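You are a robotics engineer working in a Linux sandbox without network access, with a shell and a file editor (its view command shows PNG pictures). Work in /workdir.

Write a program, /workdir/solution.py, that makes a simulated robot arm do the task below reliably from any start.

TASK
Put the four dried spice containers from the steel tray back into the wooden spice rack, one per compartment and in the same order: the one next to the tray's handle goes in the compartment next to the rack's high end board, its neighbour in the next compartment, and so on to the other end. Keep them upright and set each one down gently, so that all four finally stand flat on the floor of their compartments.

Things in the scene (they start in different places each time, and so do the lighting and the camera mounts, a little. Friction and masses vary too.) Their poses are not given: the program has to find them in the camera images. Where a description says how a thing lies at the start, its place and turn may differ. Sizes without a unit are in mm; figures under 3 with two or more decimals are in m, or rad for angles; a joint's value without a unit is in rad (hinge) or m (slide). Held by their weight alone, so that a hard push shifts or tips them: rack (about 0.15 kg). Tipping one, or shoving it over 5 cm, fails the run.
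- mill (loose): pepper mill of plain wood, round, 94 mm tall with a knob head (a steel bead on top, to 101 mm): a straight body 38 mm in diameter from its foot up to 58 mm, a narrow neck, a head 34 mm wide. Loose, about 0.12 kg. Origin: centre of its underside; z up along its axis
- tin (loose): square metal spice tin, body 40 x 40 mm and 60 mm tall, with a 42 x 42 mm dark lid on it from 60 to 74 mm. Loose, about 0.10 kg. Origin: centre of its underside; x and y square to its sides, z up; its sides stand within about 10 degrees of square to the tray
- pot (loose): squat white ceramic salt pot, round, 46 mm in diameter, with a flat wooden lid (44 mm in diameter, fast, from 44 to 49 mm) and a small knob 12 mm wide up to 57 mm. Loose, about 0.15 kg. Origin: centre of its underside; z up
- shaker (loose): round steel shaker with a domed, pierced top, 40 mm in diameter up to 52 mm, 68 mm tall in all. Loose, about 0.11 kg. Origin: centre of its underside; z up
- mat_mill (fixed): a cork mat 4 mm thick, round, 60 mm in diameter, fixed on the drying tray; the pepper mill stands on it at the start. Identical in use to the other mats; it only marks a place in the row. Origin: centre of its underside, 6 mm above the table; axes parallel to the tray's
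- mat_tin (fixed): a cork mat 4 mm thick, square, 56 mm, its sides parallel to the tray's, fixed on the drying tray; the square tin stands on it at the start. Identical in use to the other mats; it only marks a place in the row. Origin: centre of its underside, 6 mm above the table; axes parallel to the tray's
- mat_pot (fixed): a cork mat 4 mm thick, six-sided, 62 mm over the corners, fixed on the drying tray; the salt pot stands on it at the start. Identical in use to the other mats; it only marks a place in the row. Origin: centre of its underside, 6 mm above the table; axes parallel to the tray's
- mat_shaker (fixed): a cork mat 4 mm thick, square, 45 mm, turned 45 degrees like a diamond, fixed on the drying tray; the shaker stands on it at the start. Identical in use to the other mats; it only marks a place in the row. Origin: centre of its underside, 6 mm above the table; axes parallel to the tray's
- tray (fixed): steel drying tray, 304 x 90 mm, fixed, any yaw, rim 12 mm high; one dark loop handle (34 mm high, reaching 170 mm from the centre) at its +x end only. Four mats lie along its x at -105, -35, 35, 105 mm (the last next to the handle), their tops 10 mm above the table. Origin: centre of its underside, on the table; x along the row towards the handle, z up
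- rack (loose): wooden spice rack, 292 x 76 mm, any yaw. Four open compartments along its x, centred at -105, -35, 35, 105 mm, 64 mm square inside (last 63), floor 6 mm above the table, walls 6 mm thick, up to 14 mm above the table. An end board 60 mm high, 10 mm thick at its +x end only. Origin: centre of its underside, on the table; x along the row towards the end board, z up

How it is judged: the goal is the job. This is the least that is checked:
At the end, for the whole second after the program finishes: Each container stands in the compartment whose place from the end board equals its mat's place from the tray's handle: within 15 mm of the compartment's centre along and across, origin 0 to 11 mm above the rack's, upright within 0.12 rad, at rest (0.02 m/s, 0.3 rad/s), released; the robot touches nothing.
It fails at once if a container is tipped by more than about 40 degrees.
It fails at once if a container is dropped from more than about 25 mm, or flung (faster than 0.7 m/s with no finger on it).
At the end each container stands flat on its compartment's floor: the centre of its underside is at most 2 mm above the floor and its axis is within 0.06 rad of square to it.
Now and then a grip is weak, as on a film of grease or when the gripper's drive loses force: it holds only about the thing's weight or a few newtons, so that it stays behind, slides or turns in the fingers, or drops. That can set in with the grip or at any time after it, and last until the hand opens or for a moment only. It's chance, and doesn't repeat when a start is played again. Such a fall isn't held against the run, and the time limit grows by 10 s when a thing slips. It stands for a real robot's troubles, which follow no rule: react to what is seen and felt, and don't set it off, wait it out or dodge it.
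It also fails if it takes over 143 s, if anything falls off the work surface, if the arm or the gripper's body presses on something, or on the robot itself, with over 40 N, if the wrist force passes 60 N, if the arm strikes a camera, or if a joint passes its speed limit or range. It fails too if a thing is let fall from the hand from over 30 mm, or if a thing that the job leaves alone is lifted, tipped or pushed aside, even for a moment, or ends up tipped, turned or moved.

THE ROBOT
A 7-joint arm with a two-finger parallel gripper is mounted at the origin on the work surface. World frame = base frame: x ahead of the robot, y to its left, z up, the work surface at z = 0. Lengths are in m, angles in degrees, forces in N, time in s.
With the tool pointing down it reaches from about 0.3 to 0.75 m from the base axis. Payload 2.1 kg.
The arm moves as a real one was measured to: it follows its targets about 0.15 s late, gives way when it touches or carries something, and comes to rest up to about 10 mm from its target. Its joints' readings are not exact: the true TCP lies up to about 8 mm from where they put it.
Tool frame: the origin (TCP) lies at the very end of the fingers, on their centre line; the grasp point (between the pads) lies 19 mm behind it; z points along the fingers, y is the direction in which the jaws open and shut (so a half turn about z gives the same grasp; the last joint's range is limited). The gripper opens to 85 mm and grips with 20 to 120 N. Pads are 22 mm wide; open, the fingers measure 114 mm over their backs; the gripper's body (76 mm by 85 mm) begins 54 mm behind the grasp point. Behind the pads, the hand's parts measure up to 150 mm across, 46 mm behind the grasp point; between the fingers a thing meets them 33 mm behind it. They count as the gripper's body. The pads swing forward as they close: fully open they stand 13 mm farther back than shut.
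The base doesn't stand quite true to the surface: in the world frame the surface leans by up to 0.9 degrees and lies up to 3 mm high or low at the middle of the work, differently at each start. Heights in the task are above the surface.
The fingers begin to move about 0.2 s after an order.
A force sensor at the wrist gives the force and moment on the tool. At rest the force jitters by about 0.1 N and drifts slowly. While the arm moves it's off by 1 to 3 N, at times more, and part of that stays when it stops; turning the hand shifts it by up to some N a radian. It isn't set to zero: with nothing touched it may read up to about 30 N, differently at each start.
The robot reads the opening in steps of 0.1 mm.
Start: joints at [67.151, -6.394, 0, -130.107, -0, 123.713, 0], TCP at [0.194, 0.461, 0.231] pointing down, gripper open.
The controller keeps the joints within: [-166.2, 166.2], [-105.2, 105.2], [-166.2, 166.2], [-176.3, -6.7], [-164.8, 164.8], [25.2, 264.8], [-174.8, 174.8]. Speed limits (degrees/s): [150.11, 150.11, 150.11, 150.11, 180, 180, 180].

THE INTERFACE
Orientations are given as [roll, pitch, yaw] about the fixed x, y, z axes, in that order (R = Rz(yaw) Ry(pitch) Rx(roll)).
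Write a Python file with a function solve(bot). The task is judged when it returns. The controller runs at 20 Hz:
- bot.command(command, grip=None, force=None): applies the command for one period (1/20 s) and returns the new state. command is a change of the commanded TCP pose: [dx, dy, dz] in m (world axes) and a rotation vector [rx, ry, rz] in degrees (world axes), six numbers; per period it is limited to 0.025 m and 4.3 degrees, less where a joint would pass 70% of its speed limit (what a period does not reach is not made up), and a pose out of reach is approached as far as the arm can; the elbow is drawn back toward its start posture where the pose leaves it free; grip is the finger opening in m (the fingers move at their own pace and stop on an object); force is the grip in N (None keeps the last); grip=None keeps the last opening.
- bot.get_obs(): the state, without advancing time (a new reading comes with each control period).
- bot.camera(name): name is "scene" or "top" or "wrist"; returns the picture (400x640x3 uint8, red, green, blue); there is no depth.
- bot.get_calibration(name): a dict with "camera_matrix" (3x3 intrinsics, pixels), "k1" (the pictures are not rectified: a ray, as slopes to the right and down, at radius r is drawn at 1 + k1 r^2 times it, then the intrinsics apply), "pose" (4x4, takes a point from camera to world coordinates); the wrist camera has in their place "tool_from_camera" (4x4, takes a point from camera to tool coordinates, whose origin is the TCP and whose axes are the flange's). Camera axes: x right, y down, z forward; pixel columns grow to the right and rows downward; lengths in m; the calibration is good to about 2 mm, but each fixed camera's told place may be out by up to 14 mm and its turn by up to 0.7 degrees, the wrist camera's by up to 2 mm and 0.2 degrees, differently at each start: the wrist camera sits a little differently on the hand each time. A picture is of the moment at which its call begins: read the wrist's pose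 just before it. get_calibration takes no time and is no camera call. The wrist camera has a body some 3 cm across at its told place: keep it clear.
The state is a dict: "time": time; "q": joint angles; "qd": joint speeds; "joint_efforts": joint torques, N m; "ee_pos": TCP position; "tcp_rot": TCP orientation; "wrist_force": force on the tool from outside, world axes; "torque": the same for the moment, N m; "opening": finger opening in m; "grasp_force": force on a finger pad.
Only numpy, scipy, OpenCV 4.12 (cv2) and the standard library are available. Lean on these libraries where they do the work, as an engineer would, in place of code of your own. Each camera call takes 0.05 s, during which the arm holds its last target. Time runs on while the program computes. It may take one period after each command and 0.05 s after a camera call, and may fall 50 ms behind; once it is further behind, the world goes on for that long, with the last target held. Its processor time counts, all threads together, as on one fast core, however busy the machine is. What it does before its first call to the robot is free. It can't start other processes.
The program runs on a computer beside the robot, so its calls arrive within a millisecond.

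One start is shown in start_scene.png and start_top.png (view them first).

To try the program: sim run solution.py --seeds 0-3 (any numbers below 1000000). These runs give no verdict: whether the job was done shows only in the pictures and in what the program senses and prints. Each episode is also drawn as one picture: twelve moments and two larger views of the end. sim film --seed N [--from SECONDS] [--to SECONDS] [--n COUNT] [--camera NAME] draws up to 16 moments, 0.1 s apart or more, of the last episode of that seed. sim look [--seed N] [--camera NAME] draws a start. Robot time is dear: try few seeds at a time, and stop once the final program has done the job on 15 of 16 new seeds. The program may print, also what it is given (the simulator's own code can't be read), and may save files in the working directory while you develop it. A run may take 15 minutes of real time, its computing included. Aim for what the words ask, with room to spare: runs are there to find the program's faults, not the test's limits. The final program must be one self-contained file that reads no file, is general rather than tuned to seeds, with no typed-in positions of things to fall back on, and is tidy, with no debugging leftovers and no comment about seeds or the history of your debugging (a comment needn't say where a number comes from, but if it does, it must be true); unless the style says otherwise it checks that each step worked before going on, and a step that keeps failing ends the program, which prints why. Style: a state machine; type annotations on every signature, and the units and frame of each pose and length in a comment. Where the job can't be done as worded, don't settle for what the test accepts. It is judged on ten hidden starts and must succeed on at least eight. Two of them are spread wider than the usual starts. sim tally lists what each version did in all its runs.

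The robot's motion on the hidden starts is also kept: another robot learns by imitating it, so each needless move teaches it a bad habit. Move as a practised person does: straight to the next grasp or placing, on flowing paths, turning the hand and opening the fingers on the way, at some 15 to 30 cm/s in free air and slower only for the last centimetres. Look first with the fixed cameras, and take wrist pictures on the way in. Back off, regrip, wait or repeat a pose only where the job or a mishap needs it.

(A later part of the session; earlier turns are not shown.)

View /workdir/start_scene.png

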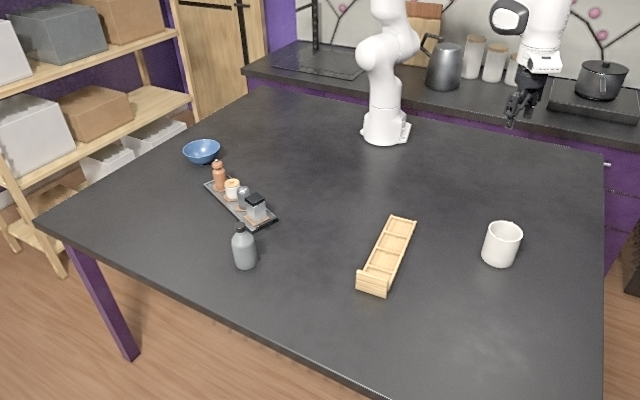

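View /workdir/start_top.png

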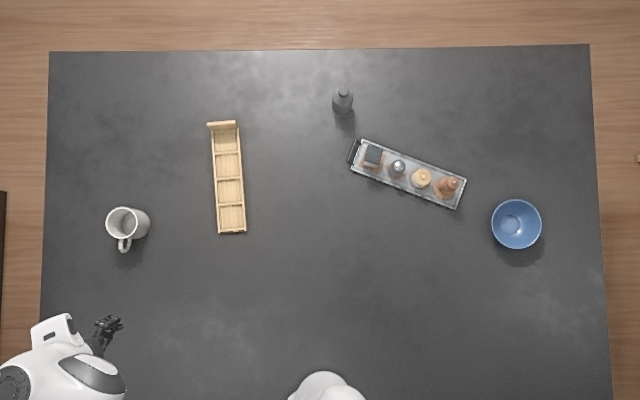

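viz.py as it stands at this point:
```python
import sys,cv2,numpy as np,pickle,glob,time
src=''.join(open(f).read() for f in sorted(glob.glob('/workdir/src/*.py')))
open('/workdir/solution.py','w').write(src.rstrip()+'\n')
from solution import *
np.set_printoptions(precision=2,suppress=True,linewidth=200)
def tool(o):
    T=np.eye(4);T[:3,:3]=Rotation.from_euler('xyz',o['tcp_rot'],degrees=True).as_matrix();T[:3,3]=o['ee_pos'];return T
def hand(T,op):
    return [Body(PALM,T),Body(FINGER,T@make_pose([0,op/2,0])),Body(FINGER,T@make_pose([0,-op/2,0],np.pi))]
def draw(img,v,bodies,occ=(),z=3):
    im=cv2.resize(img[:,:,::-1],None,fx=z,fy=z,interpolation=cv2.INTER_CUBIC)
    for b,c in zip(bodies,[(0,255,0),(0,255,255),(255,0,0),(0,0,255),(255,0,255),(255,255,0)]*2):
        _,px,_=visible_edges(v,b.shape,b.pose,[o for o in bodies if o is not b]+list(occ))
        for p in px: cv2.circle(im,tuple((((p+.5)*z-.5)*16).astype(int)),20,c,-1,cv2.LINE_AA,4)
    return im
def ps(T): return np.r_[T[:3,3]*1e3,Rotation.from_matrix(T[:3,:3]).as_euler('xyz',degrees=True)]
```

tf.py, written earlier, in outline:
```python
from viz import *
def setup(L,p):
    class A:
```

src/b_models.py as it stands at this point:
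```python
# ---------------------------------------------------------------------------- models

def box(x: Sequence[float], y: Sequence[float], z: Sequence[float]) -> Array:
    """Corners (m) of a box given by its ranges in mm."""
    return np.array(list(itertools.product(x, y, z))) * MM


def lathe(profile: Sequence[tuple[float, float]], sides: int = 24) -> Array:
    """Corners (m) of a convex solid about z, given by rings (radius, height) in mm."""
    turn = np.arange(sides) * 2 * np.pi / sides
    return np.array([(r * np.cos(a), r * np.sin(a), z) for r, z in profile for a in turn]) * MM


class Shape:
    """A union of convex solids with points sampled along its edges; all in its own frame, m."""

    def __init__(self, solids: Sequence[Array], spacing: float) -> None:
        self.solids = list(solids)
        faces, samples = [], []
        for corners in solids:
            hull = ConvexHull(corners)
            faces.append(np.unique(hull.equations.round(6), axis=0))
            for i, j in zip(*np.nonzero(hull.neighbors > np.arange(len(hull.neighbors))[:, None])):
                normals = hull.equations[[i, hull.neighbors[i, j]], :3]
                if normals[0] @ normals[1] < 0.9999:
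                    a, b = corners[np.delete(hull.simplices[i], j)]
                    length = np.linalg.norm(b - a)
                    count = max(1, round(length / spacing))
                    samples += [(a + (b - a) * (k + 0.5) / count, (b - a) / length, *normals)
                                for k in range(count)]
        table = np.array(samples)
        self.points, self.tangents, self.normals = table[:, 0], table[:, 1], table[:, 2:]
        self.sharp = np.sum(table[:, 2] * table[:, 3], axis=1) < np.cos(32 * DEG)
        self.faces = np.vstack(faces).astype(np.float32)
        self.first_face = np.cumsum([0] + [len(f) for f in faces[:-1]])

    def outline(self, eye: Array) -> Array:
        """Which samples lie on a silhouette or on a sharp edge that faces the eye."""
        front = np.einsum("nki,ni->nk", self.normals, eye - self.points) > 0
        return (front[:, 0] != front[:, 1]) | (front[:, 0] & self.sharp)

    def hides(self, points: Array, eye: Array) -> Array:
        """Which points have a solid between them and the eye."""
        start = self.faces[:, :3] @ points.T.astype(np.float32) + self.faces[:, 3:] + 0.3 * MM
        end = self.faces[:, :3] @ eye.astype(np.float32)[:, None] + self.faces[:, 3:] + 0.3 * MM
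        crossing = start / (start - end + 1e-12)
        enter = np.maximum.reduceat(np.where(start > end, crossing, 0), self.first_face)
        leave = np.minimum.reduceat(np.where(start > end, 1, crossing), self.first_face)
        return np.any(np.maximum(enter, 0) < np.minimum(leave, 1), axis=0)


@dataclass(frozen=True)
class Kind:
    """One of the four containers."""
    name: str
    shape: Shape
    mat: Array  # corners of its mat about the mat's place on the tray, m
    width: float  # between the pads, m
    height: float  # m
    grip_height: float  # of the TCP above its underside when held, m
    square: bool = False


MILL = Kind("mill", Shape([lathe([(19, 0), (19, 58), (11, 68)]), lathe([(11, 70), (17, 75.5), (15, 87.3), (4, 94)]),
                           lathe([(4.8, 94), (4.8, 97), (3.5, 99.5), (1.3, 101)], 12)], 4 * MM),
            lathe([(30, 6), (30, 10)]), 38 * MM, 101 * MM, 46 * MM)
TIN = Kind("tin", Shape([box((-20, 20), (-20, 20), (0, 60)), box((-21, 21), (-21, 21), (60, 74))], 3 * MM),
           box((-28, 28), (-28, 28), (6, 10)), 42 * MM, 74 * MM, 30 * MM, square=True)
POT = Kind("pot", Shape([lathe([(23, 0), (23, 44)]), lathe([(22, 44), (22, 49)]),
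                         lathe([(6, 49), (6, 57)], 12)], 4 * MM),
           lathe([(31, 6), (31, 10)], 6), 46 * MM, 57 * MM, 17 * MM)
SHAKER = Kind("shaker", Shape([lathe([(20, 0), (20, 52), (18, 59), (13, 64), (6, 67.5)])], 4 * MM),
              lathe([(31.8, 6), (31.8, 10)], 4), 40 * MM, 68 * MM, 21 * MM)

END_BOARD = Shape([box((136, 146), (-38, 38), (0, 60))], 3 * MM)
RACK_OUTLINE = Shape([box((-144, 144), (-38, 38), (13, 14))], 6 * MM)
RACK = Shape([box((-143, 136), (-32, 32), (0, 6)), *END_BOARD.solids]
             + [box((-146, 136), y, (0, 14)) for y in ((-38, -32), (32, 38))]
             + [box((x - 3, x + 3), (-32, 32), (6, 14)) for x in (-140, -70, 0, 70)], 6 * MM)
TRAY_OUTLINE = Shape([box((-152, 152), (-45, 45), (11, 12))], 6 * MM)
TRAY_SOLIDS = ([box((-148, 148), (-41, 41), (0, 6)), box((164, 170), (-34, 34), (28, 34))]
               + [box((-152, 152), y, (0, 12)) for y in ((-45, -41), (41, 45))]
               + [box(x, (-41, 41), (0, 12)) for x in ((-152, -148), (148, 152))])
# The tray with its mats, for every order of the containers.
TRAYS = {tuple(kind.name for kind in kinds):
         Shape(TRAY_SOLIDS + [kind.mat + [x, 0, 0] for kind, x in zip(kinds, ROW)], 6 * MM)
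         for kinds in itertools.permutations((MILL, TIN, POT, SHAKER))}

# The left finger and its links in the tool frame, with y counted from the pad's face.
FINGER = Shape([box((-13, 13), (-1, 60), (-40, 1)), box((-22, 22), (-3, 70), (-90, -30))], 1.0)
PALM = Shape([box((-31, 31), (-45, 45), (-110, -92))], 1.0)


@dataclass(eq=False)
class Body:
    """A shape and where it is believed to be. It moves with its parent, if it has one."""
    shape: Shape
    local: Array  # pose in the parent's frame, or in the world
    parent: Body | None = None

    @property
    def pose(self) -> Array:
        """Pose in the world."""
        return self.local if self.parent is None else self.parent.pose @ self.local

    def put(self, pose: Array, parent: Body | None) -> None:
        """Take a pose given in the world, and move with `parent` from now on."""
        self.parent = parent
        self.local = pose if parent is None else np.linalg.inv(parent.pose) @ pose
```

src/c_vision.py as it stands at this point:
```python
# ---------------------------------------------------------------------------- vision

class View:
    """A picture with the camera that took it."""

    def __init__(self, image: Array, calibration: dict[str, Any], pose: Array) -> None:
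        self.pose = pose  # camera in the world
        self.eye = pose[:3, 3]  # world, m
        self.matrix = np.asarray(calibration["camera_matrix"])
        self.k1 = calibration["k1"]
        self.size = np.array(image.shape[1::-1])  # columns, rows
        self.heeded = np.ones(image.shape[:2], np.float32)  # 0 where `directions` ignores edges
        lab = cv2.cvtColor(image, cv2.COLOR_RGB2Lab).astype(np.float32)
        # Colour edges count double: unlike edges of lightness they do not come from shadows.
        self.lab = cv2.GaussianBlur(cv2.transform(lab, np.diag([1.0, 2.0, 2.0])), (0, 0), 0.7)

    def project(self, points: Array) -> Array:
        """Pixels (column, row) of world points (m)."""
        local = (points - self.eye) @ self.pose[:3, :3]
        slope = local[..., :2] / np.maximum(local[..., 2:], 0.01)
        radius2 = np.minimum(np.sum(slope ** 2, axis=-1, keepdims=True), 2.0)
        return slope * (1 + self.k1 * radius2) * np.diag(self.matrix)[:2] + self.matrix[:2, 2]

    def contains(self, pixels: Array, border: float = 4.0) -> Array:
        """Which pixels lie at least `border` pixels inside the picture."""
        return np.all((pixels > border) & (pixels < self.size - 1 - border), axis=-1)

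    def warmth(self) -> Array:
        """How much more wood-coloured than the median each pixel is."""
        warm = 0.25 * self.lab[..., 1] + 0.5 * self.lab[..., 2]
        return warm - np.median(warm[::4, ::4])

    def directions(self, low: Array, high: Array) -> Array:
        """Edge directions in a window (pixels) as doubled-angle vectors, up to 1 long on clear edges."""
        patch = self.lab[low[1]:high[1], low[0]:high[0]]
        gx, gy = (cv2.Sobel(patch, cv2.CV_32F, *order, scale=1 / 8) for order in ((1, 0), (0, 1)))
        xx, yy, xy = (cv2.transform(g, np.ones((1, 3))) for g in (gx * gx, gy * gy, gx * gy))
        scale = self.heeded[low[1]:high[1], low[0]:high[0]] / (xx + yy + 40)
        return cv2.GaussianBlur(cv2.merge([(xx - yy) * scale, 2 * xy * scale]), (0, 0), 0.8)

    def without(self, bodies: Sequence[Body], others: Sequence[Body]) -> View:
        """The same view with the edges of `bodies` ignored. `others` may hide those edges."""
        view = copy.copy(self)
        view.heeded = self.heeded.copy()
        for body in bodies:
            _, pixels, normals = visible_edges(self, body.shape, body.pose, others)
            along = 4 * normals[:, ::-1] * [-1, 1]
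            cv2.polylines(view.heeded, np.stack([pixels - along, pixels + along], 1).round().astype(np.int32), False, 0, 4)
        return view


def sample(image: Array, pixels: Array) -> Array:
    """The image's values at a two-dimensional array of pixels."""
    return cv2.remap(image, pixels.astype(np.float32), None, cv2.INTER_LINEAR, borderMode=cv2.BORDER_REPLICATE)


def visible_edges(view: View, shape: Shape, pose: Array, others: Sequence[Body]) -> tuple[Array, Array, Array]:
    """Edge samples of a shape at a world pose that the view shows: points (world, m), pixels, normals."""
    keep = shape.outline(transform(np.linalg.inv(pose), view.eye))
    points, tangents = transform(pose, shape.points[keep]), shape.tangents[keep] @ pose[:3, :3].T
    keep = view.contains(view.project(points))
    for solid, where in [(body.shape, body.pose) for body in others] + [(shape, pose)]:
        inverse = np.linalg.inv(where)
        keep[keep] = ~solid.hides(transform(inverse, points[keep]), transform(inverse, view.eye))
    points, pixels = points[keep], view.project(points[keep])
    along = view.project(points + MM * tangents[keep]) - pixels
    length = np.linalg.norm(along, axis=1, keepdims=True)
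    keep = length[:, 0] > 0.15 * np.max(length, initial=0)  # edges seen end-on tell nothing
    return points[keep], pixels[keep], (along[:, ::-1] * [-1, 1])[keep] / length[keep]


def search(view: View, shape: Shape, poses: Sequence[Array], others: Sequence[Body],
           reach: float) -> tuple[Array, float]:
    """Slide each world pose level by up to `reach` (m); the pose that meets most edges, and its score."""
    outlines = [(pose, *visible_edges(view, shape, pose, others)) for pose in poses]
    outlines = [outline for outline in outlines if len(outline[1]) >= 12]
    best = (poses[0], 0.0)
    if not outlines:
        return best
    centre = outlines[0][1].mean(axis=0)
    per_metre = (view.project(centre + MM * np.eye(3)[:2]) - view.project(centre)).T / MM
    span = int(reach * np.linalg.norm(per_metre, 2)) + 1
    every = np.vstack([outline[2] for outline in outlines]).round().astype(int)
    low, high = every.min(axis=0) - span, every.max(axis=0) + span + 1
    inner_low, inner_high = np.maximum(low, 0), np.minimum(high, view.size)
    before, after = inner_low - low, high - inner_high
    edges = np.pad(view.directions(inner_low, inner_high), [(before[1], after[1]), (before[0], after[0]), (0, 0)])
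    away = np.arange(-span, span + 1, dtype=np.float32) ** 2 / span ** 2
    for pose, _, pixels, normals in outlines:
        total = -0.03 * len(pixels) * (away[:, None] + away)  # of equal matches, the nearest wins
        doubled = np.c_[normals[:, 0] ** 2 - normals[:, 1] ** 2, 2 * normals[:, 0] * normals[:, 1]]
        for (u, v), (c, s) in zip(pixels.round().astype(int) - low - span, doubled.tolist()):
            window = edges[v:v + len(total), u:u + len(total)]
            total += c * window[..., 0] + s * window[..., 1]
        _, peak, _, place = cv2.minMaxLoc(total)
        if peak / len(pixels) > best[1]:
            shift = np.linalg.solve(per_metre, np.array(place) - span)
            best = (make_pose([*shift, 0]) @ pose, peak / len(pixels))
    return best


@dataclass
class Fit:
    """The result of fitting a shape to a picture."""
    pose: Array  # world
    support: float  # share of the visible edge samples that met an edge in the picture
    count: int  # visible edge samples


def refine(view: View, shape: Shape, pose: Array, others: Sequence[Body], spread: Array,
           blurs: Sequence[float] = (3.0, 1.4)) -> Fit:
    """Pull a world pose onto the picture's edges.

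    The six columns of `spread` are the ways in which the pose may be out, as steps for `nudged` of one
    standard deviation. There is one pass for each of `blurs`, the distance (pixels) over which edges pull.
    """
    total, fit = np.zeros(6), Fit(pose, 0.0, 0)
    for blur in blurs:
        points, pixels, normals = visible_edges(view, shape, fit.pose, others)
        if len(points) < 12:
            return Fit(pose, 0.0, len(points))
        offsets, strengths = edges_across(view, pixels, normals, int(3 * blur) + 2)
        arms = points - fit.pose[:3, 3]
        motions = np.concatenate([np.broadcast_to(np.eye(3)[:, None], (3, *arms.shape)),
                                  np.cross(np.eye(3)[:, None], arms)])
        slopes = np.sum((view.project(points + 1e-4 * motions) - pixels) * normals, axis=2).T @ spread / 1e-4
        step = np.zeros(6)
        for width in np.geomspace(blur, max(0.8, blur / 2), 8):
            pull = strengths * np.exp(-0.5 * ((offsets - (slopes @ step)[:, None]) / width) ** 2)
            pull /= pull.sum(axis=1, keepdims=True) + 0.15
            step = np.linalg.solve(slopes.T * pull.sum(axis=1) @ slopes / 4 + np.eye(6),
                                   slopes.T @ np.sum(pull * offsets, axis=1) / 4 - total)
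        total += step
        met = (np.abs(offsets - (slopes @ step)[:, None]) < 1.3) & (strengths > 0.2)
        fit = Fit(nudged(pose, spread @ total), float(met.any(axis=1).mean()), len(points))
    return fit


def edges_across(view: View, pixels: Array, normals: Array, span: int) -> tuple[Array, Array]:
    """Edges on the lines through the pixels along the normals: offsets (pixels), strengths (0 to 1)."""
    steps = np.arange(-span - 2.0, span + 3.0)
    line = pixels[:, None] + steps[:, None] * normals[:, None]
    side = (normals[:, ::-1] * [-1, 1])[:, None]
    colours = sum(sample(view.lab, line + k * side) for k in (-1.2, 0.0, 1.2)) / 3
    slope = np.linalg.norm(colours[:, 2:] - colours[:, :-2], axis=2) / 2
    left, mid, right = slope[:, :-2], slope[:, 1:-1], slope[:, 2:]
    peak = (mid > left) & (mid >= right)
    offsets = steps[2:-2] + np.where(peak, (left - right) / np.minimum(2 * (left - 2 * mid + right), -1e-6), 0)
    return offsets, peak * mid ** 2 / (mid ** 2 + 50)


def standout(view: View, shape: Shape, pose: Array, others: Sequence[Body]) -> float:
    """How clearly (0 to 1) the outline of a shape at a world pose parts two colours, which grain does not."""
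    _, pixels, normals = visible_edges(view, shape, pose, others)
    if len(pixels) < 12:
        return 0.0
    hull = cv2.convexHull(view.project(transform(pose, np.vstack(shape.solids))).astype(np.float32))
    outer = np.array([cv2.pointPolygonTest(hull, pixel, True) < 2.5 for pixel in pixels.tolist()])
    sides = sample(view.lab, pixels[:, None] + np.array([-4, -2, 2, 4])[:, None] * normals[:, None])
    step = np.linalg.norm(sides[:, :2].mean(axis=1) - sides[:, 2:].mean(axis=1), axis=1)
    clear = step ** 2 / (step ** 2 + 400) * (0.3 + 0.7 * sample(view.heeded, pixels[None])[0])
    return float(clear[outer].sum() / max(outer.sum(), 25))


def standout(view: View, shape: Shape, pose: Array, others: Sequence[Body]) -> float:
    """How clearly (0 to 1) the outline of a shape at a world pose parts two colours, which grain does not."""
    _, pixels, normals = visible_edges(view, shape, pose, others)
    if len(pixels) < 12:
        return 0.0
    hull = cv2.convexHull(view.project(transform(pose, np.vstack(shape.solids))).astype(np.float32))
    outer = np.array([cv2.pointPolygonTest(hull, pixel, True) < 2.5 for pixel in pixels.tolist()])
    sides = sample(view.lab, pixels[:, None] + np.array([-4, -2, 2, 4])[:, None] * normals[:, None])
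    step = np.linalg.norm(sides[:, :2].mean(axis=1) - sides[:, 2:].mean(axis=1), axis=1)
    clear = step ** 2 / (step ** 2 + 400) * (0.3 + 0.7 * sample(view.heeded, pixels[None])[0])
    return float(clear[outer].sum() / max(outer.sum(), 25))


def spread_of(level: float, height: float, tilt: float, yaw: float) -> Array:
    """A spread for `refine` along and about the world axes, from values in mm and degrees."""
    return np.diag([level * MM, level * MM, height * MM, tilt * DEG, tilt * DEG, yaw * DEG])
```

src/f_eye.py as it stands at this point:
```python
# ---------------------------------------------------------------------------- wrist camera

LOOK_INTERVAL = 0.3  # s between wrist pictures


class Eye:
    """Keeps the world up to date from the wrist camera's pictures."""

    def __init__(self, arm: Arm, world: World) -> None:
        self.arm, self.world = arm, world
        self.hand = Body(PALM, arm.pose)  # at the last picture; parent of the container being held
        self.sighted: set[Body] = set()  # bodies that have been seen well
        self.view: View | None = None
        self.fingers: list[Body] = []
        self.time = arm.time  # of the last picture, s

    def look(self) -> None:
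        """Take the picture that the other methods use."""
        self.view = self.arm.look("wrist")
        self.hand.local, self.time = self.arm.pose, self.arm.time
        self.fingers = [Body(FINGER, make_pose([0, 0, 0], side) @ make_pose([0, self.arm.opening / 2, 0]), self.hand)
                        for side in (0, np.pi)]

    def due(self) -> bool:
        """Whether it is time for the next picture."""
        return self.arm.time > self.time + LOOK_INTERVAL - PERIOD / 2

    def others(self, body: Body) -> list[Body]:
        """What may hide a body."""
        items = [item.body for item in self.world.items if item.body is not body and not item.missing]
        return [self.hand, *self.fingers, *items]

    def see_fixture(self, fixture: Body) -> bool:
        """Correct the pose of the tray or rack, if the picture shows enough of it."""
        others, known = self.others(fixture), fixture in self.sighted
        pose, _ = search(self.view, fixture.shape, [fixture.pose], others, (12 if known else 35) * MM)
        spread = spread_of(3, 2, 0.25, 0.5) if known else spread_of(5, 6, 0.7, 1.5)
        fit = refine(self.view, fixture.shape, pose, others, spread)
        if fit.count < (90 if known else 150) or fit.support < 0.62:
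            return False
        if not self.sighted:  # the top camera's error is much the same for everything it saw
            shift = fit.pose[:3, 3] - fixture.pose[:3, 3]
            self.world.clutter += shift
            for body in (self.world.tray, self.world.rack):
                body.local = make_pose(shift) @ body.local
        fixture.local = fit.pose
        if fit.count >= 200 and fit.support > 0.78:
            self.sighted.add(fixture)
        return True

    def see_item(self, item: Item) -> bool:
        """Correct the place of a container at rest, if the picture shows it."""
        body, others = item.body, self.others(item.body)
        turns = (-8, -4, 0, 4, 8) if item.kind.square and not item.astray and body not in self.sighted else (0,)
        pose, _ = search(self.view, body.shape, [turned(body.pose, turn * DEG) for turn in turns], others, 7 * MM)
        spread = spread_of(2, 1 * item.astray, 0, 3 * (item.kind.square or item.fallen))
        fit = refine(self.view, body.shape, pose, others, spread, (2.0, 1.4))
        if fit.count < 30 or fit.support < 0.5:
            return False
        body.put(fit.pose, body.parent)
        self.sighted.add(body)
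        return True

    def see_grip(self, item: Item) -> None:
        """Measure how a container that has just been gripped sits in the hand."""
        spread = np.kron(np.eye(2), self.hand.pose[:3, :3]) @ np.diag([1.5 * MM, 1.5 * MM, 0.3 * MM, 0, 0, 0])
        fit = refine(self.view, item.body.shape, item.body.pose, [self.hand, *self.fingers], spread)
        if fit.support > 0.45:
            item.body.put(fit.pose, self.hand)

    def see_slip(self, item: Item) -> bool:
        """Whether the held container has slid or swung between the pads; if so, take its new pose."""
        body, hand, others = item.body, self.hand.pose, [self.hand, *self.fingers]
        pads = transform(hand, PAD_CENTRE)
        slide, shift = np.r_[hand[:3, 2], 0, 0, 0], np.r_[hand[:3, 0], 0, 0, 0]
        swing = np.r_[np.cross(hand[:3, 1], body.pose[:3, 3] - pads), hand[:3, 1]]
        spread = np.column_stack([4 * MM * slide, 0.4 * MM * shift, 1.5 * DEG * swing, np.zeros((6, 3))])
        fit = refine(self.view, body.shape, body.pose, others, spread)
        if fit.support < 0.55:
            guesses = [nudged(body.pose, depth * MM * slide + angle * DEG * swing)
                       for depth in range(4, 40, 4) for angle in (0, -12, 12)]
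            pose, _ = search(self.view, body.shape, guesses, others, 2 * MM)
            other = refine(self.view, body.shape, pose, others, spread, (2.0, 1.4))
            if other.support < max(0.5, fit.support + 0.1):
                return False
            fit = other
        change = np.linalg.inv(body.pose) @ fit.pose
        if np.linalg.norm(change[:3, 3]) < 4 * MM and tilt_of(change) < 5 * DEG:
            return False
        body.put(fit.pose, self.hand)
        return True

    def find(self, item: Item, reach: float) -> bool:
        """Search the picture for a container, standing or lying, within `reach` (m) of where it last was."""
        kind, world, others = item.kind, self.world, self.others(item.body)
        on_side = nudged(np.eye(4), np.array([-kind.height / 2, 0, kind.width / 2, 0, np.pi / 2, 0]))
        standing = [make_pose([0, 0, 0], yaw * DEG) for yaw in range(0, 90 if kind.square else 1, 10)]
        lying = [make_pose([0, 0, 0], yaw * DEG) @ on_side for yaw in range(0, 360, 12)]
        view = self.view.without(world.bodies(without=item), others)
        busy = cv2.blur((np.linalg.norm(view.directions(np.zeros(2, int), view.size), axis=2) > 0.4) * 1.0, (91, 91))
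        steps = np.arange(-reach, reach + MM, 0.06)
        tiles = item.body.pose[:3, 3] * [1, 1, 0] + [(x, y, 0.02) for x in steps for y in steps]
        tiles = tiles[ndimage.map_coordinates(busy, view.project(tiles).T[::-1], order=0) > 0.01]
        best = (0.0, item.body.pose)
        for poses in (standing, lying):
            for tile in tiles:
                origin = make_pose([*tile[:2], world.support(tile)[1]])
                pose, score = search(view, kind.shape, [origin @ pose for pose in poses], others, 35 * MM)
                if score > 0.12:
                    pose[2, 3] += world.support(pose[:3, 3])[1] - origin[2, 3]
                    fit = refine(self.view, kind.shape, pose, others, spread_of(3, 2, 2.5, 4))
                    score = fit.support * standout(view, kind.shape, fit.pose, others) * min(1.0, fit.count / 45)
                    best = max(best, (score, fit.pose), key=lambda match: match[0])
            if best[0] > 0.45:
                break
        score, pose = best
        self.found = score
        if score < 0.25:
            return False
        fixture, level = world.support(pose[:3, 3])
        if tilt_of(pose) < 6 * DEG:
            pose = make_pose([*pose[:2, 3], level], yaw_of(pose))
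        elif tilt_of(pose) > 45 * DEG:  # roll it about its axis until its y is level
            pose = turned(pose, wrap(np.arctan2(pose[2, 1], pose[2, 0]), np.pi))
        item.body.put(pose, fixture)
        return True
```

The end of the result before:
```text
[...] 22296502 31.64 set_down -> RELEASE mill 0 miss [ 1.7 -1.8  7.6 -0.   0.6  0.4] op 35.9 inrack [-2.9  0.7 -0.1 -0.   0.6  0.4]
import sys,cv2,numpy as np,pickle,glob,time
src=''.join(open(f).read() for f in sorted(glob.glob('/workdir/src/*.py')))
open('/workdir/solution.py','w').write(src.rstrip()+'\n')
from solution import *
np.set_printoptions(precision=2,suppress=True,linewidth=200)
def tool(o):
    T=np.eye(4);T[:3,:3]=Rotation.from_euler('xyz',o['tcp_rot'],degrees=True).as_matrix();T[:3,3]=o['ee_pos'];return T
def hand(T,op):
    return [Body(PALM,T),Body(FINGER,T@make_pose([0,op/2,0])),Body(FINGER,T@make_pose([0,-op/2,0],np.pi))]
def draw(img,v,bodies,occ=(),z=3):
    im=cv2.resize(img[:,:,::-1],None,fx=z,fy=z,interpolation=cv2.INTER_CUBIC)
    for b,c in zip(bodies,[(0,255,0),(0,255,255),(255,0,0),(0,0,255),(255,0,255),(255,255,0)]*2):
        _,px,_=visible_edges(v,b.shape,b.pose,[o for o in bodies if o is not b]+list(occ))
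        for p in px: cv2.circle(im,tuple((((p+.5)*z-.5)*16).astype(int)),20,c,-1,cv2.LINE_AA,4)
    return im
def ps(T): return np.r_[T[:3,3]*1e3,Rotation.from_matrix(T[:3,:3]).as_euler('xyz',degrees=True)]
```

```bash
cd /workdir && python3 - <<'E'
import re
p='src/b_models.py';s=open(p).read()
old=s[s.index('    def hides('):s.index('@dataclass(frozen=True)')]
new='''    def depth(self, points: Array, eye: Array) -> Array:
        """Where the line from each point to the eye last leaves a solid, as a share of the way; else 0."""
        start = self.faces[:, :3] @ points.T.astype(np.float32) + self.faces[:, 3:] + 0.3 * MM
        end = self.faces[:, :3] @ eye.astype(np.float32)[:, None] + self.faces[:, 3:] + 0.3 * MM
        crossing = start / (start - end + 1e-12)
        enter = np.maximum.reduceat(np.where(start > end, crossing, 0), self.first_face)
        leave = np.minimum.reduceat(np.where(start > end, 1, crossing), self.first_face)
        return np.max(leave * (np.maximum(enter, 0) < np.minimum(leave, 1)), axis=0)


'''
s=s.replace(old,new);open(p,'w').write(s)
p='src/c_vision.py';s=open(p).read()
old=s[s.index('    keep = view.contains(view.project(points))\n'):s.index('    points, pixels = points[keep], view.project')]
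s=s.replace(old,'    keep = in_sight(view, points, [*others, Body(shape, pose)])\n')
s=s.replace('def visible_edges(','''def in_sight(view: View, points: Array, bodies: Sequence[Body]) -> Array:
    """Which world points (m) are in the picture with none of the bodies in front of them."""
    keep = view.contains(view.project(points))
    for body in bodies:
        inverse = np.linalg.inv(body.pose)
        keep[keep] = body.shape.depth(transform(inverse, points[keep]), transform(inverse, view.eye)) == 0
    return keep


def visible_edges(''',1)
s=s.replace('def spread_of(','''class Skin:
    """How the surface of a body looked in one picture, by which to know it again in others."""

    def __init__(self, view: View, body: Body, others: Sequence[Body]) -> None:
        inverse = np.linalg.inv(body.pose)
        eye, middle = transform(inverse, view.eye), body.shape.points.mean(axis=0)
        across = np.arange(-70, 71, 1.5)
        behind = 2 * middle - eye + 2 * box(across, across, [0]) @ (inverse @ view.pose)[:3, :3].T
        share = body.shape.depth(behind, eye)
        points = (behind + share[:, None] * (eye - behind))[share > 0]
        self.points = points[in_sight(view, transform(body.pose, points), others)]  # body frame, m
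        self.pattern = self.patterns(view, [body.pose])[0]

    def patterns(self, view: View, poses: Sequence[Array]) -> Array:
        """The fine detail that a view shows on the surface at each world pose, as a unit vector."""
        pixels = view.project(np.array([transform(pose, self.points) for pose in poses]))
        detail = sample(view.detail, pixels)
        return detail / (np.linalg.norm(detail, axis=1, keepdims=True) + 1e-6)

    def likeness(self, view: View, poses: Sequence[Array]) -> Array:
        """How well (-1 to 1) a view agrees with the body being at each world pose."""
        return self.patterns(view, poses) @ self.pattern


def spread_of(''',1)
s=s.replace('''    def directions(self''','''    @functools.cached_property
    def detail(self) -> Array:
        """Fine differences of lightness, levelled (-1 to 1) so that highlights do not outweigh grain."""
        light = np.ascontiguousarray(self.lab[..., 0])
        return np.tanh((cv2.GaussianBlur(light, (0, 0), 1.0) - cv2.GaussianBlur(light, (0, 0), 3.0)) / 5)

    def directions(self''',1)
open(p,'w').write(s)
E
cat > ts.py <<'E'
from viz import *
KK={k.name:k for k in (MILL,TIN,POT,SHAKER)}
for f in sorted(glob.glob('runs/2*.pkl')):
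    L=pickle.load(open(f,'rb'));c=[p for p in L['pics'] if p[0]=='wrist'];cal=L['cal']['wrist']
    for e in L['ev']:
        if 'grasp -> CARRY' not in e:continue
        t=float(e.split()[0]);name=e.split()[4];k=min(range(len(c)),key=lambda i:abs(c[i][1]['time']+.05-t));i=L['order'].index(name)
        if k+1>=len(c):continue
        T=tool(c[k][1]);local=np.linalg.inv(T)@c[k+1][3][2+i];V=lambda p:View(p[2],cal,tool(p[1])@cal['tool_from_camera'])
        fing=[Body(FINGER,T@make_pose([0,0,0],s)@make_pose([0,c[k][1]['opening']/2,0])) for s in (0,np.pi)]
        t0=time.time();sk=Skin(V(c[k]),Body(KK[name].shape,T@local),fing+[Body(PALM,T)]);dt=time.time()-t0;out=[]
        for p in c[k+1:]:
            if p[1]['opening']>KK[name].width+.002:break
            H=tool(p[1]);B=H@local;pads=transform(H,PAD_CENTRE);slide=np.r_[H[:3,2],0,0,0];swing=np.r_[np.cross(H[:3,1],B[:3,3]-pads),H[:3,1]]
            hy=[(d,a) for d in np.arange(-2,36,1.) for a in np.arange(-16,17,2.)]
            def mv(d,a):
                R=np.eye(4);R[:3,:3]=Rotation.from_euler('y',a,degrees=True).as_matrix();return H@make_pose(PAD_CENTRE+[0,0,d*MM])@R@make_pose(-PAD_CENTRE)@local
            v=V(p);l=sk.likeness(v,[mv(*h) for h in hy]);l0=l[hy.index((0,0))];b=np.argmax(l)
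            out.append('%.2f'%l0+('' if hy[b]==(0,0) else '(%.2f %d,%d)'%(l[b],*hy[b])))
        print(f[5:13],t,name,len(sk.points),'%dms'%(dt*1e3),' '.join(out))
E
python3 ts.py
```

```text
21345841 4.87 mill 921 166ms 0.93 0.84 0.74 0.67(0.68 -1,2) 0.55(0.56 -1,2) 0.47(0.50 -1,2) 0.40(0.42 -1,2) 0.40 0.45 0.43 0.41(0.43 1,0)
21345841 13.27 pot 1062 20ms 0.97 0.43(0.72 -2,-2) 0.41(0.72 -2,-2) 0.37(0.71 -2,-2) 0.34(0.69 -2,-2) 0.30(0.67 -2,-2) 0.25(0.64 -2,-2) 0.21(0.61 -2,-2) 0.18(0.60 -2,-4) 0.15(0.59 -2,-4) 0.05(0.55 -2,-6)
21554876 4.43 pot 1049 18ms 0.98 0.90 0.89 0.84 0.78 0.63 0.60 0.68
21554876 11.18 mill 920 34ms 0.92 0.79 0.77(0.79 -1,2) 0.63(0.69 2,-2) 0.54(0.61 2,-2) 0.54(0.55 2,-2) 0.60
21554876 18.13 shaker 863 25ms 0.99 0.92 0.81 0.74 0.71 0.75 0.74
21554876 25.13 tin 1363 19ms 0.95 0.87 0.84 0.81 0.80 0.76 0.70 0.66 0.66 0.67
21569483 4.92 mill 928 33ms 0.93 0.84 0.72 0.66(0.67 -1,2) 0.54(0.55 -1,2) 0.46(0.48 -1,2) 0.39(0.41 -1,2) 0.41 0.44 0.42(0.42 1,0) 0.42(0.43 1,0)
21569483 13.32 pot 1062 14ms 0.97 0.72 0.74 0.61(0.66 -1,2) 0.55(0.60 -1,2) 0.52(0.55 -1,2) 0.46(0.50 -1,2) 0.33(0.39 -2,4) 0.40(0.41 -1,2) 0.46 0.48(0.49 -1,2)
21569483 21.23 shaker 873 20ms 0.91 0.76 0.76 0.62(0.62 -1,2) 0.53(0.54 -1,2) 0.40(0.43 -1,2) 0.45(0.45 -1,2) 0.49 0.41(0.41 1,-2)
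21569483 29.07 tin 1363 15ms 0.95
21569483 31.98 tin 1299 20ms 0.98 0.96 0.92 0.68 0.42 -0.17(0.17 19,-8) -0.29(0.18 19,-8) -0.34(0.17 18,-6) -0.36(0.18 18,-6)
21577647 3.35 mill 924 26ms 0.98 0.91 0.88 0.81 0.68 0.64(0.64 1,-2) 0.60 0.57 0.59
21577647 11.15 tin 1390 16ms 0.97 0.88 0.79 0.77 0.76 0.73 0.64 0.63
21577647 18.55 pot 1063 28ms 0.98 0.91 0.88 0.87 0.83 0.73 0.54 0.52
21577647 25.95 shaker 872 28ms 0.74(0.81 1,0)
21577647 30.27 shaker 873 27ms 0.96 0.83 0.76 0.79 0.76 0.75 0.78 0.76
21592667 3.95 pot 1049 26ms 0.95 0.82 0.78 0.80 0.73 0.70 0.60 0.60
21592667 11.2 mill 929 50ms 0.95 0.92 0.84 0.78 0.72 -0.01(0.49 5,-2) -0.00(0.49 5,-2) -0.01(0.49 5,-2)
21592667 17.12 mill 929 39ms 0.97 0.95 0.84 0.74 0.76
21592667 23.47 shaker 859 17ms 0.92 0.76 0.65 0.61 0.55 0.55 0.48 0.55(0.56 1,-2)
21592667 30.52 tin 1365 19ms 0.96 0.93 0.85 0.78 0.66 0.55(0.57 -1,2) 0.54(0.55 -1,2)
21693777 4.07 shaker 863 28ms 0.48(0.57 -1,0)
21693777 6.37 shaker 869 24ms 0.04(0.76 9,0)
21693777 8.72 shaker 849 27ms 0.92 0.78 0.70 0.68 -0.05(0.03 10,12)
21766486 4.04 shaker 864 42ms 0.89 0.71 0.68 0.71
22093391 3.76 mill 918 25ms 0.90 0.83 0.66(0.71 -1,2) 0.51(0.53 -1,2) 0.34(0.37 -1,2) 0.31(0.34 0,2) 0.35(0.36 -1,4) 0.33(0.37 0,2) 0.38(0.40 1,0)
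22093391 11.26 tin 1429 25ms 0.98 0.90 0.76 0.59 0.53 0.43(0.48 0,2) 0.29(0.38 -1,2) 0.15(0.30 -1,2) 0.10(0.27 -2,0)
22093391 19.11 shaker 874 38ms 0.93 0.72 0.71 0.62 0.61
22093391 23.71 shaker 866 33ms 0.88(0.89 1,-2) 0.65 0.71 0.65 0.46(0.47 -1,2) 0.40(0.41 -1,2) 0.45(0.45 -1,2) 0.41 0.30(0.33 -1,2) 0.32(0.35 -1,2)
22093391 31.71 pot 1067 23ms 0.97 0.83 0.78(0.79 -1,2) 0.65 0.51 0.45 0.42 0.44(0.48 1,-2)
22200792 7.15 mill 1069 43ms 0.96 0.93 0.84 0.69 0.52 0.40(0.41 -1,2) 0.39 0.33 0.36(0.37 0,2) 0.36(0.36 0,2)
22200792 15.4 shaker 866 31ms 0.95 0.76 0.76 0.60 0.57 0.44 0.42(0.42 -1,2) 0.39(0.42 -1,2) 0.33(0.35 -1,2) 0.38(0.38 -1,2)
22200792 23.2 tin 1298 22ms 0.98 0.95 0.70 -0.02(0.16 16,-16) -0.20(0.21 19,-14) -0.10(0.22 26,-6) 0.00(0.24 9,-16) 0.19(0.42 -2,4) 0.11(0.33 -2,4) 0.11(0.33 -2,4) 0.14(0.35 -2,4) 0.17(0.41 -2,4) 0.19(0.45 -2,4)
22200792 34.25 pot 1083 27ms 0.97 0.73 0.65(0.69 -1,2) 0.46(0.51 -1,2) 0.30(0.36 -1,2) 0.36(0.39 -1,2) 0.42(0.43 -1,2) 0.34(0.36 -1,2) 0.40(0.41 -1,2)
22296502 4.34 tin 1274 20ms 0.98 0.94 0.88 0.51 0.08(0.26 16,-16) -0.12(0.22 14,-14) -0.13(0.19 14,-4) -0.11(0.20 14,-4) -0.11(0.20 14,-4)
22296502 12.24 shaker 865 25ms 0.94 0.83 0.76 0.62 0.59 0.61 0.55 0.54 0.56 0.53
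22296502 20.44 pot 1064 27ms 0.93 0.82 0.80 0.67 0.43(0.45 -2,4) 0.24(0.31 6,-10) 0.10(0.17 6,-10) 0.04(0.14 22,12)
22296502 28.14 mill 937 37ms 0.97 0.91 0.87 0.79 0.73 0.61 0.46 0.55
```

```bash
cd /workdir && python3 - <<'E'
p='src/c_vision.py';s=open(p).read()
old=s[s.index('class Skin:'):s.index('def spread_of(')]
new='''class Skin:
    """How the surface of a body looks, by which to follow it from picture to picture."""

    def __init__(self, view: View, body: Body, others: Sequence[Body]) -> None:
        inverse = np.linalg.inv(body.pose)
        eye, middle = transform(inverse, view.eye), body.shape.points.mean(axis=0)
        across = np.arange(-66, 67, 1.7)
        behind = 2 * middle - eye + 2 * box(across, across, [0]) @ (inverse @ view.pose)[:3, :3].T
        share = body.shape.depth(behind, eye)
        points = (behind + share[:, None] * (eye - behind))[share > 0]
        shown = in_sight(view, transform(body.pose, points), others)
        self.points = points[shown] if shown.any() else points  # body frame, m
        self.pattern = self.patterns(view, body.pose[None])[0]

    def patterns(self, view: View, poses: Array) -> Array:
        """The fine detail that a view shows on the surface at each world pose, as a unit vector."""
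        placed = self.points @ poses[:, :3, :3].transpose(0, 2, 1) + poses[:, None, :3, 3]
        detail = sample(view.detail, view.project(placed))
        return detail / (np.linalg.norm(detail, axis=1, keepdims=True) + 1e-6)

    def likeness(self, view: View, poses: Array) -> Array:
        """How well (-1 to 1) a view agrees with the body being at each world pose."""
        return self.patterns(view, poses) @ self.pattern

    def refresh(self, view: View, pose: Array) -> None:
        """Blend in the look at a world pose, since the light on the body changes as it moves."""
        blend = self.pattern + 2 * self.patterns(view, pose[None])[0]
        self.pattern = blend / (np.linalg.norm(blend) + 1e-6)


'''
s=s.replace(old,new);open(p,'w').write(s)
p='src/f_eye.py';s=open(p).read()
old=s[s.index('    def see_grip('):s.index('    def find(')]
new='''    def see_grip(self, item: Item) -> None:
        """Measure how a container that has just been gripped sits in the hand, and note its look."""
        body, others = item.body, [self.hand, *self.fingers]
        spread = np.kron(np.eye(2), self.hand.pose[:3, :3]) @ np.diag([1.5 * MM, 1.5 * MM, 0.3 * MM, 0, 0, 0])
        fit = refine(self.view, body.shape, body.pose, others, spread)
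        if fit.support > 0.45:
            body.put(fit.pose, self.hand)
        self.skin, self.seat = Skin(self.view, body, others), body.local

    def see_slip(self, item: Item) -> bool:
        """Follow the held container; whether it has clearly slid or swung from its seat between the pads."""
        body = item.body
        for slips, needed in ((SMALL_SLIPS, 0.65), (LARGE_SLIPS, 0.5)):
            likeness = self.skin.likeness(self.view, self.hand.pose @ slips @ body.local)
            likeness[0] += 0.08  # no slip is the most likely
            if likeness.max() > needed:
                body.local = slips[np.argmax(likeness)] @ body.local
                break
        self.skin.refresh(self.view, body.pose)
        return has_moved(self.seat, body.local, 4 * MM, 5 * DEG)

'''
s=s.replace(old,new)
s=s.replace('''LOOK_INTERVAL = 0.3  # s between wrist pictures
''','''LOOK_INTERVAL = 0.3  # s between wrist pictures


def slips_of(slides: Sequence[float], swings: Sequence[float]) -> Array:
    """Moves (tool frame) of a held thing: none, then each slide (mm) along the fingers with each swing (degrees)."""
    return np.array([nudged(make_pose(PAD_CENTRE), np.array([0, 0, slide * MM, 0, swing * DEG, 0]))
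                     @ make_pose(-PAD_CENTRE) for slide, swing in [(0, 0), *itertools.product(slides, swings)]])


SMALL_SLIPS = slips_of(np.arange(-1, 3, 0.5), (-2, 0, 2))
LARGE_SLIPS = slips_of(np.arange(-4, 34, 1.2), range(-12, 13, 3))


def has_moved(before: Array, after: Array, shift: float, tilt: float) -> bool:
    """Whether two poses in one frame differ by more than a shift (m) or a tilt (rad)."""
    change = np.linalg.inv(before) @ after
    return bool(np.linalg.norm(change[:3, 3]) > shift or tilt_of(change) > tilt)
''')
s=s.replace('''        self.time = arm.time  # of the last''','''        self.skin: Skin | None = None  # of the held container
        self.seat = np.eye(4)  # its pose in the tool frame when the grip was last trusted
        self.time = arm.time  # of the last''')
open(p,'w').write(s)
E
cat > ts.py <<'E'
from tf import *
for f in sorted(glob.glob('runs/2*.pkl')):
    L=pickle.load(open(f,'rb'));c=[p for p in L['pics'] if p[0]=='wrist'];cal=L['cal']['wrist']
    for e in L['ev']:
        if 'grasp -> CARRY' not in e:continue
        t=float(e.split()[0]);name=e.split()[4];k=min(range(len(c)),key=lambda i:abs(c[i][1]['time']+.05-t));i=L['order'].index(name)
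        if k+1>=len(c):continue
        w,E=setup(L,c[k]);it=w.items[i];it.body.put(c[k+1][3][2+i],E.hand);t0=time.process_time();E.see_grip(it);dt=time.process_time()-t0;out=[];mx=0
        for p in c[k+1:]:
            if p[1]['opening']>KK[name].width+.002:break
            E.hand.local=tool(p[1]);E.view=View(p[2],cal,tool(p[1])@cal['tool_from_camera']);l=E.skin.likeness(E.view,it.body.pose[None])[0]
            t0=time.process_time();r=E.see_slip(it);mx=max(mx,time.process_time()-t0);d=np.linalg.inv(E.seat)@it.body.local
            out.append('%.2f'%l+('(%.1f %.0f)'%(d[2,3]*1e3,tilt_of(d)/DEG) if abs(d-np.eye(4)).max()>1e-6 else '')+'!'*r)
        print(f[5:13],t,name,len(E.skin.points),'%d %dms'%(dt*1e3,mx*1e3),' '.join(out))
E
OMP_NUM_THREADS=1 OPENBLAS_NUM_THREADS=1 python3 ts.py
```

```text
21345841 4.87 mill 718 61 3ms 0.95 0.88 0.83 0.83 0.85 0.88 0.87 0.80 0.81 0.89 0.95
21345841 13.27 pot 831 24 2ms 0.97 0.42(1.1 2) 0.95(1.1 2) 0.97(1.1 2) 0.98(1.1 2) 0.97(1.1 2) 0.96(1.1 2) 0.96(1.1 2) 0.96(1.1 2) 0.97(1.1 2) 0.90(1.1 2)
21554876 4.43 pot 817 13 2ms 0.99 0.92 0.91 0.89 0.94 0.84 0.91 0.89
21554876 11.18 mill 718 30 2ms 0.91 0.85 0.85 0.82 0.91 0.83 0.72
21554876 18.13 shaker 675 19 3ms 0.99 0.94 0.87 0.86 0.89 0.82 0.90
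21554876 25.13 tin 1046 17 3ms 0.96 0.90 0.90 0.88 0.91 0.94 0.90 0.87 0.94 0.94
21569483 4.92 mill 715 41 3ms 0.95 0.89 0.82 0.83 0.85 0.88 0.88 0.79 0.80 0.88 0.94
21569483 13.32 pot 830 20 3ms 0.96 0.73 0.85 0.80 0.87 0.87 0.86 0.85 0.90 0.79 0.80
21569483 21.23 shaker 677 23 3ms 0.92 0.81 0.80 0.81 0.81 0.80 0.78 0.75 0.74
21569483 29.07 tin 1057 18 3ms 0.95
21569483 31.98 tin 1002 19 4ms 0.98 0.97 0.94 0.71 0.73 0.58 0.74 0.77 0.94
21577647 3.35 mill 721 44 3ms 0.98 0.93 0.90 0.91 0.83 0.80 0.81 0.91 0.95
21577647 11.15 tin 1073 18 3ms 0.96 0.92 0.85 0.86 0.86 0.80 0.76 0.88
21577647 18.55 pot 832 25 3ms 0.98 0.93 0.89 0.88 0.89 0.81 0.70 0.89
21577647 25.95 shaker 670 26 2ms 0.78
21577647 30.27 shaker 673 26 3ms 0.97 0.86 0.80 0.85 0.83 0.82 0.89 0.95
21592667 3.95 pot 818 26 3ms 0.96 0.85 0.87 0.86 0.92 0.93 0.84 0.85
21592667 11.2 mill 718 53 34ms 0.95 0.94 0.87 0.87 0.92 -0.02(-3.2 0) 0.95(-3.2 0) 0.98(-3.2 0)
21592667 17.12 mill 718 48 3ms 0.97 0.97 0.88 0.87 0.95
21592667 23.47 shaker 681 27 4ms 0.95 0.81 0.77 0.83 0.86 0.78 0.79 0.86
21592667 30.52 tin 1051 20 4ms 0.96 0.94 0.88 0.91 0.91 0.87 0.73
21693777 4.07 shaker 679 17 24ms 0.46
21693777 6.37 shaker 676 14 23ms 0.04(-9.2 0)!
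21693777 8.72 shaker 667 16 19ms 0.92 0.81 0.77 0.72 -0.01
21766486 4.04 shaker 684 32 3ms 0.90 0.76 0.77 0.71
22093391 3.76 mill 716 41 3ms 0.90 0.89 0.69 0.66 0.73 0.75 0.58 0.62 0.88
22093391 11.26 tin 1108 19 80ms 0.98 0.92 0.78 0.78 0.89 0.84 0.61 0.51 0.78
22093391 19.11 shaker 681 35 3ms 0.93 0.74 0.93 0.90 0.90
22093391 23.71 shaker 680 28 3ms 0.89 0.69 0.86 0.79 0.77 0.79 0.79 0.79 0.84 0.92
22093391 31.71 pot 833 34 3ms 0.97 0.84 0.78 0.78 0.75 0.78 0.66 0.74
22200792 7.15 mill 834 48 3ms 0.97 0.95 0.87 0.81 0.75 0.67 0.65 0.70 0.85 0.89
22200792 15.4 shaker 667 29 3ms 0.95 0.80 0.88 0.75 0.76 0.67 0.70 0.64 0.74 0.79
22200792 23.2 tin 1017 23 54ms 0.97 0.93 0.71 0.39 0.69 0.82 0.72 0.41(-0.8 0) 0.70(-0.8 0) 0.89(-0.8 0) 0.91(-0.8 0) 0.86(-0.8 0) 0.72(-0.8 0)
22200792 34.25 pot 844 19 3ms 0.97 0.73 0.74 0.72 0.74 0.81 0.79 0.82 0.82
22296502 4.34 tin 1018 17 3ms 0.98 0.94 0.86 0.65 0.65 0.72 0.91 0.96 0.96
22296502 12.24 shaker 677 20 2ms 0.96 0.83 0.92 0.88 0.86 0.77 0.80 0.91 0.96 0.91
22296502 20.44 pot 833 18 2ms 0.92 0.82 0.88 0.80 0.67 0.75 0.71 0.78
22296502 28.14 mill 725 41 2ms 0.97 0.92 0.93 0.87 0.86 0.86 0.71 0.85
```

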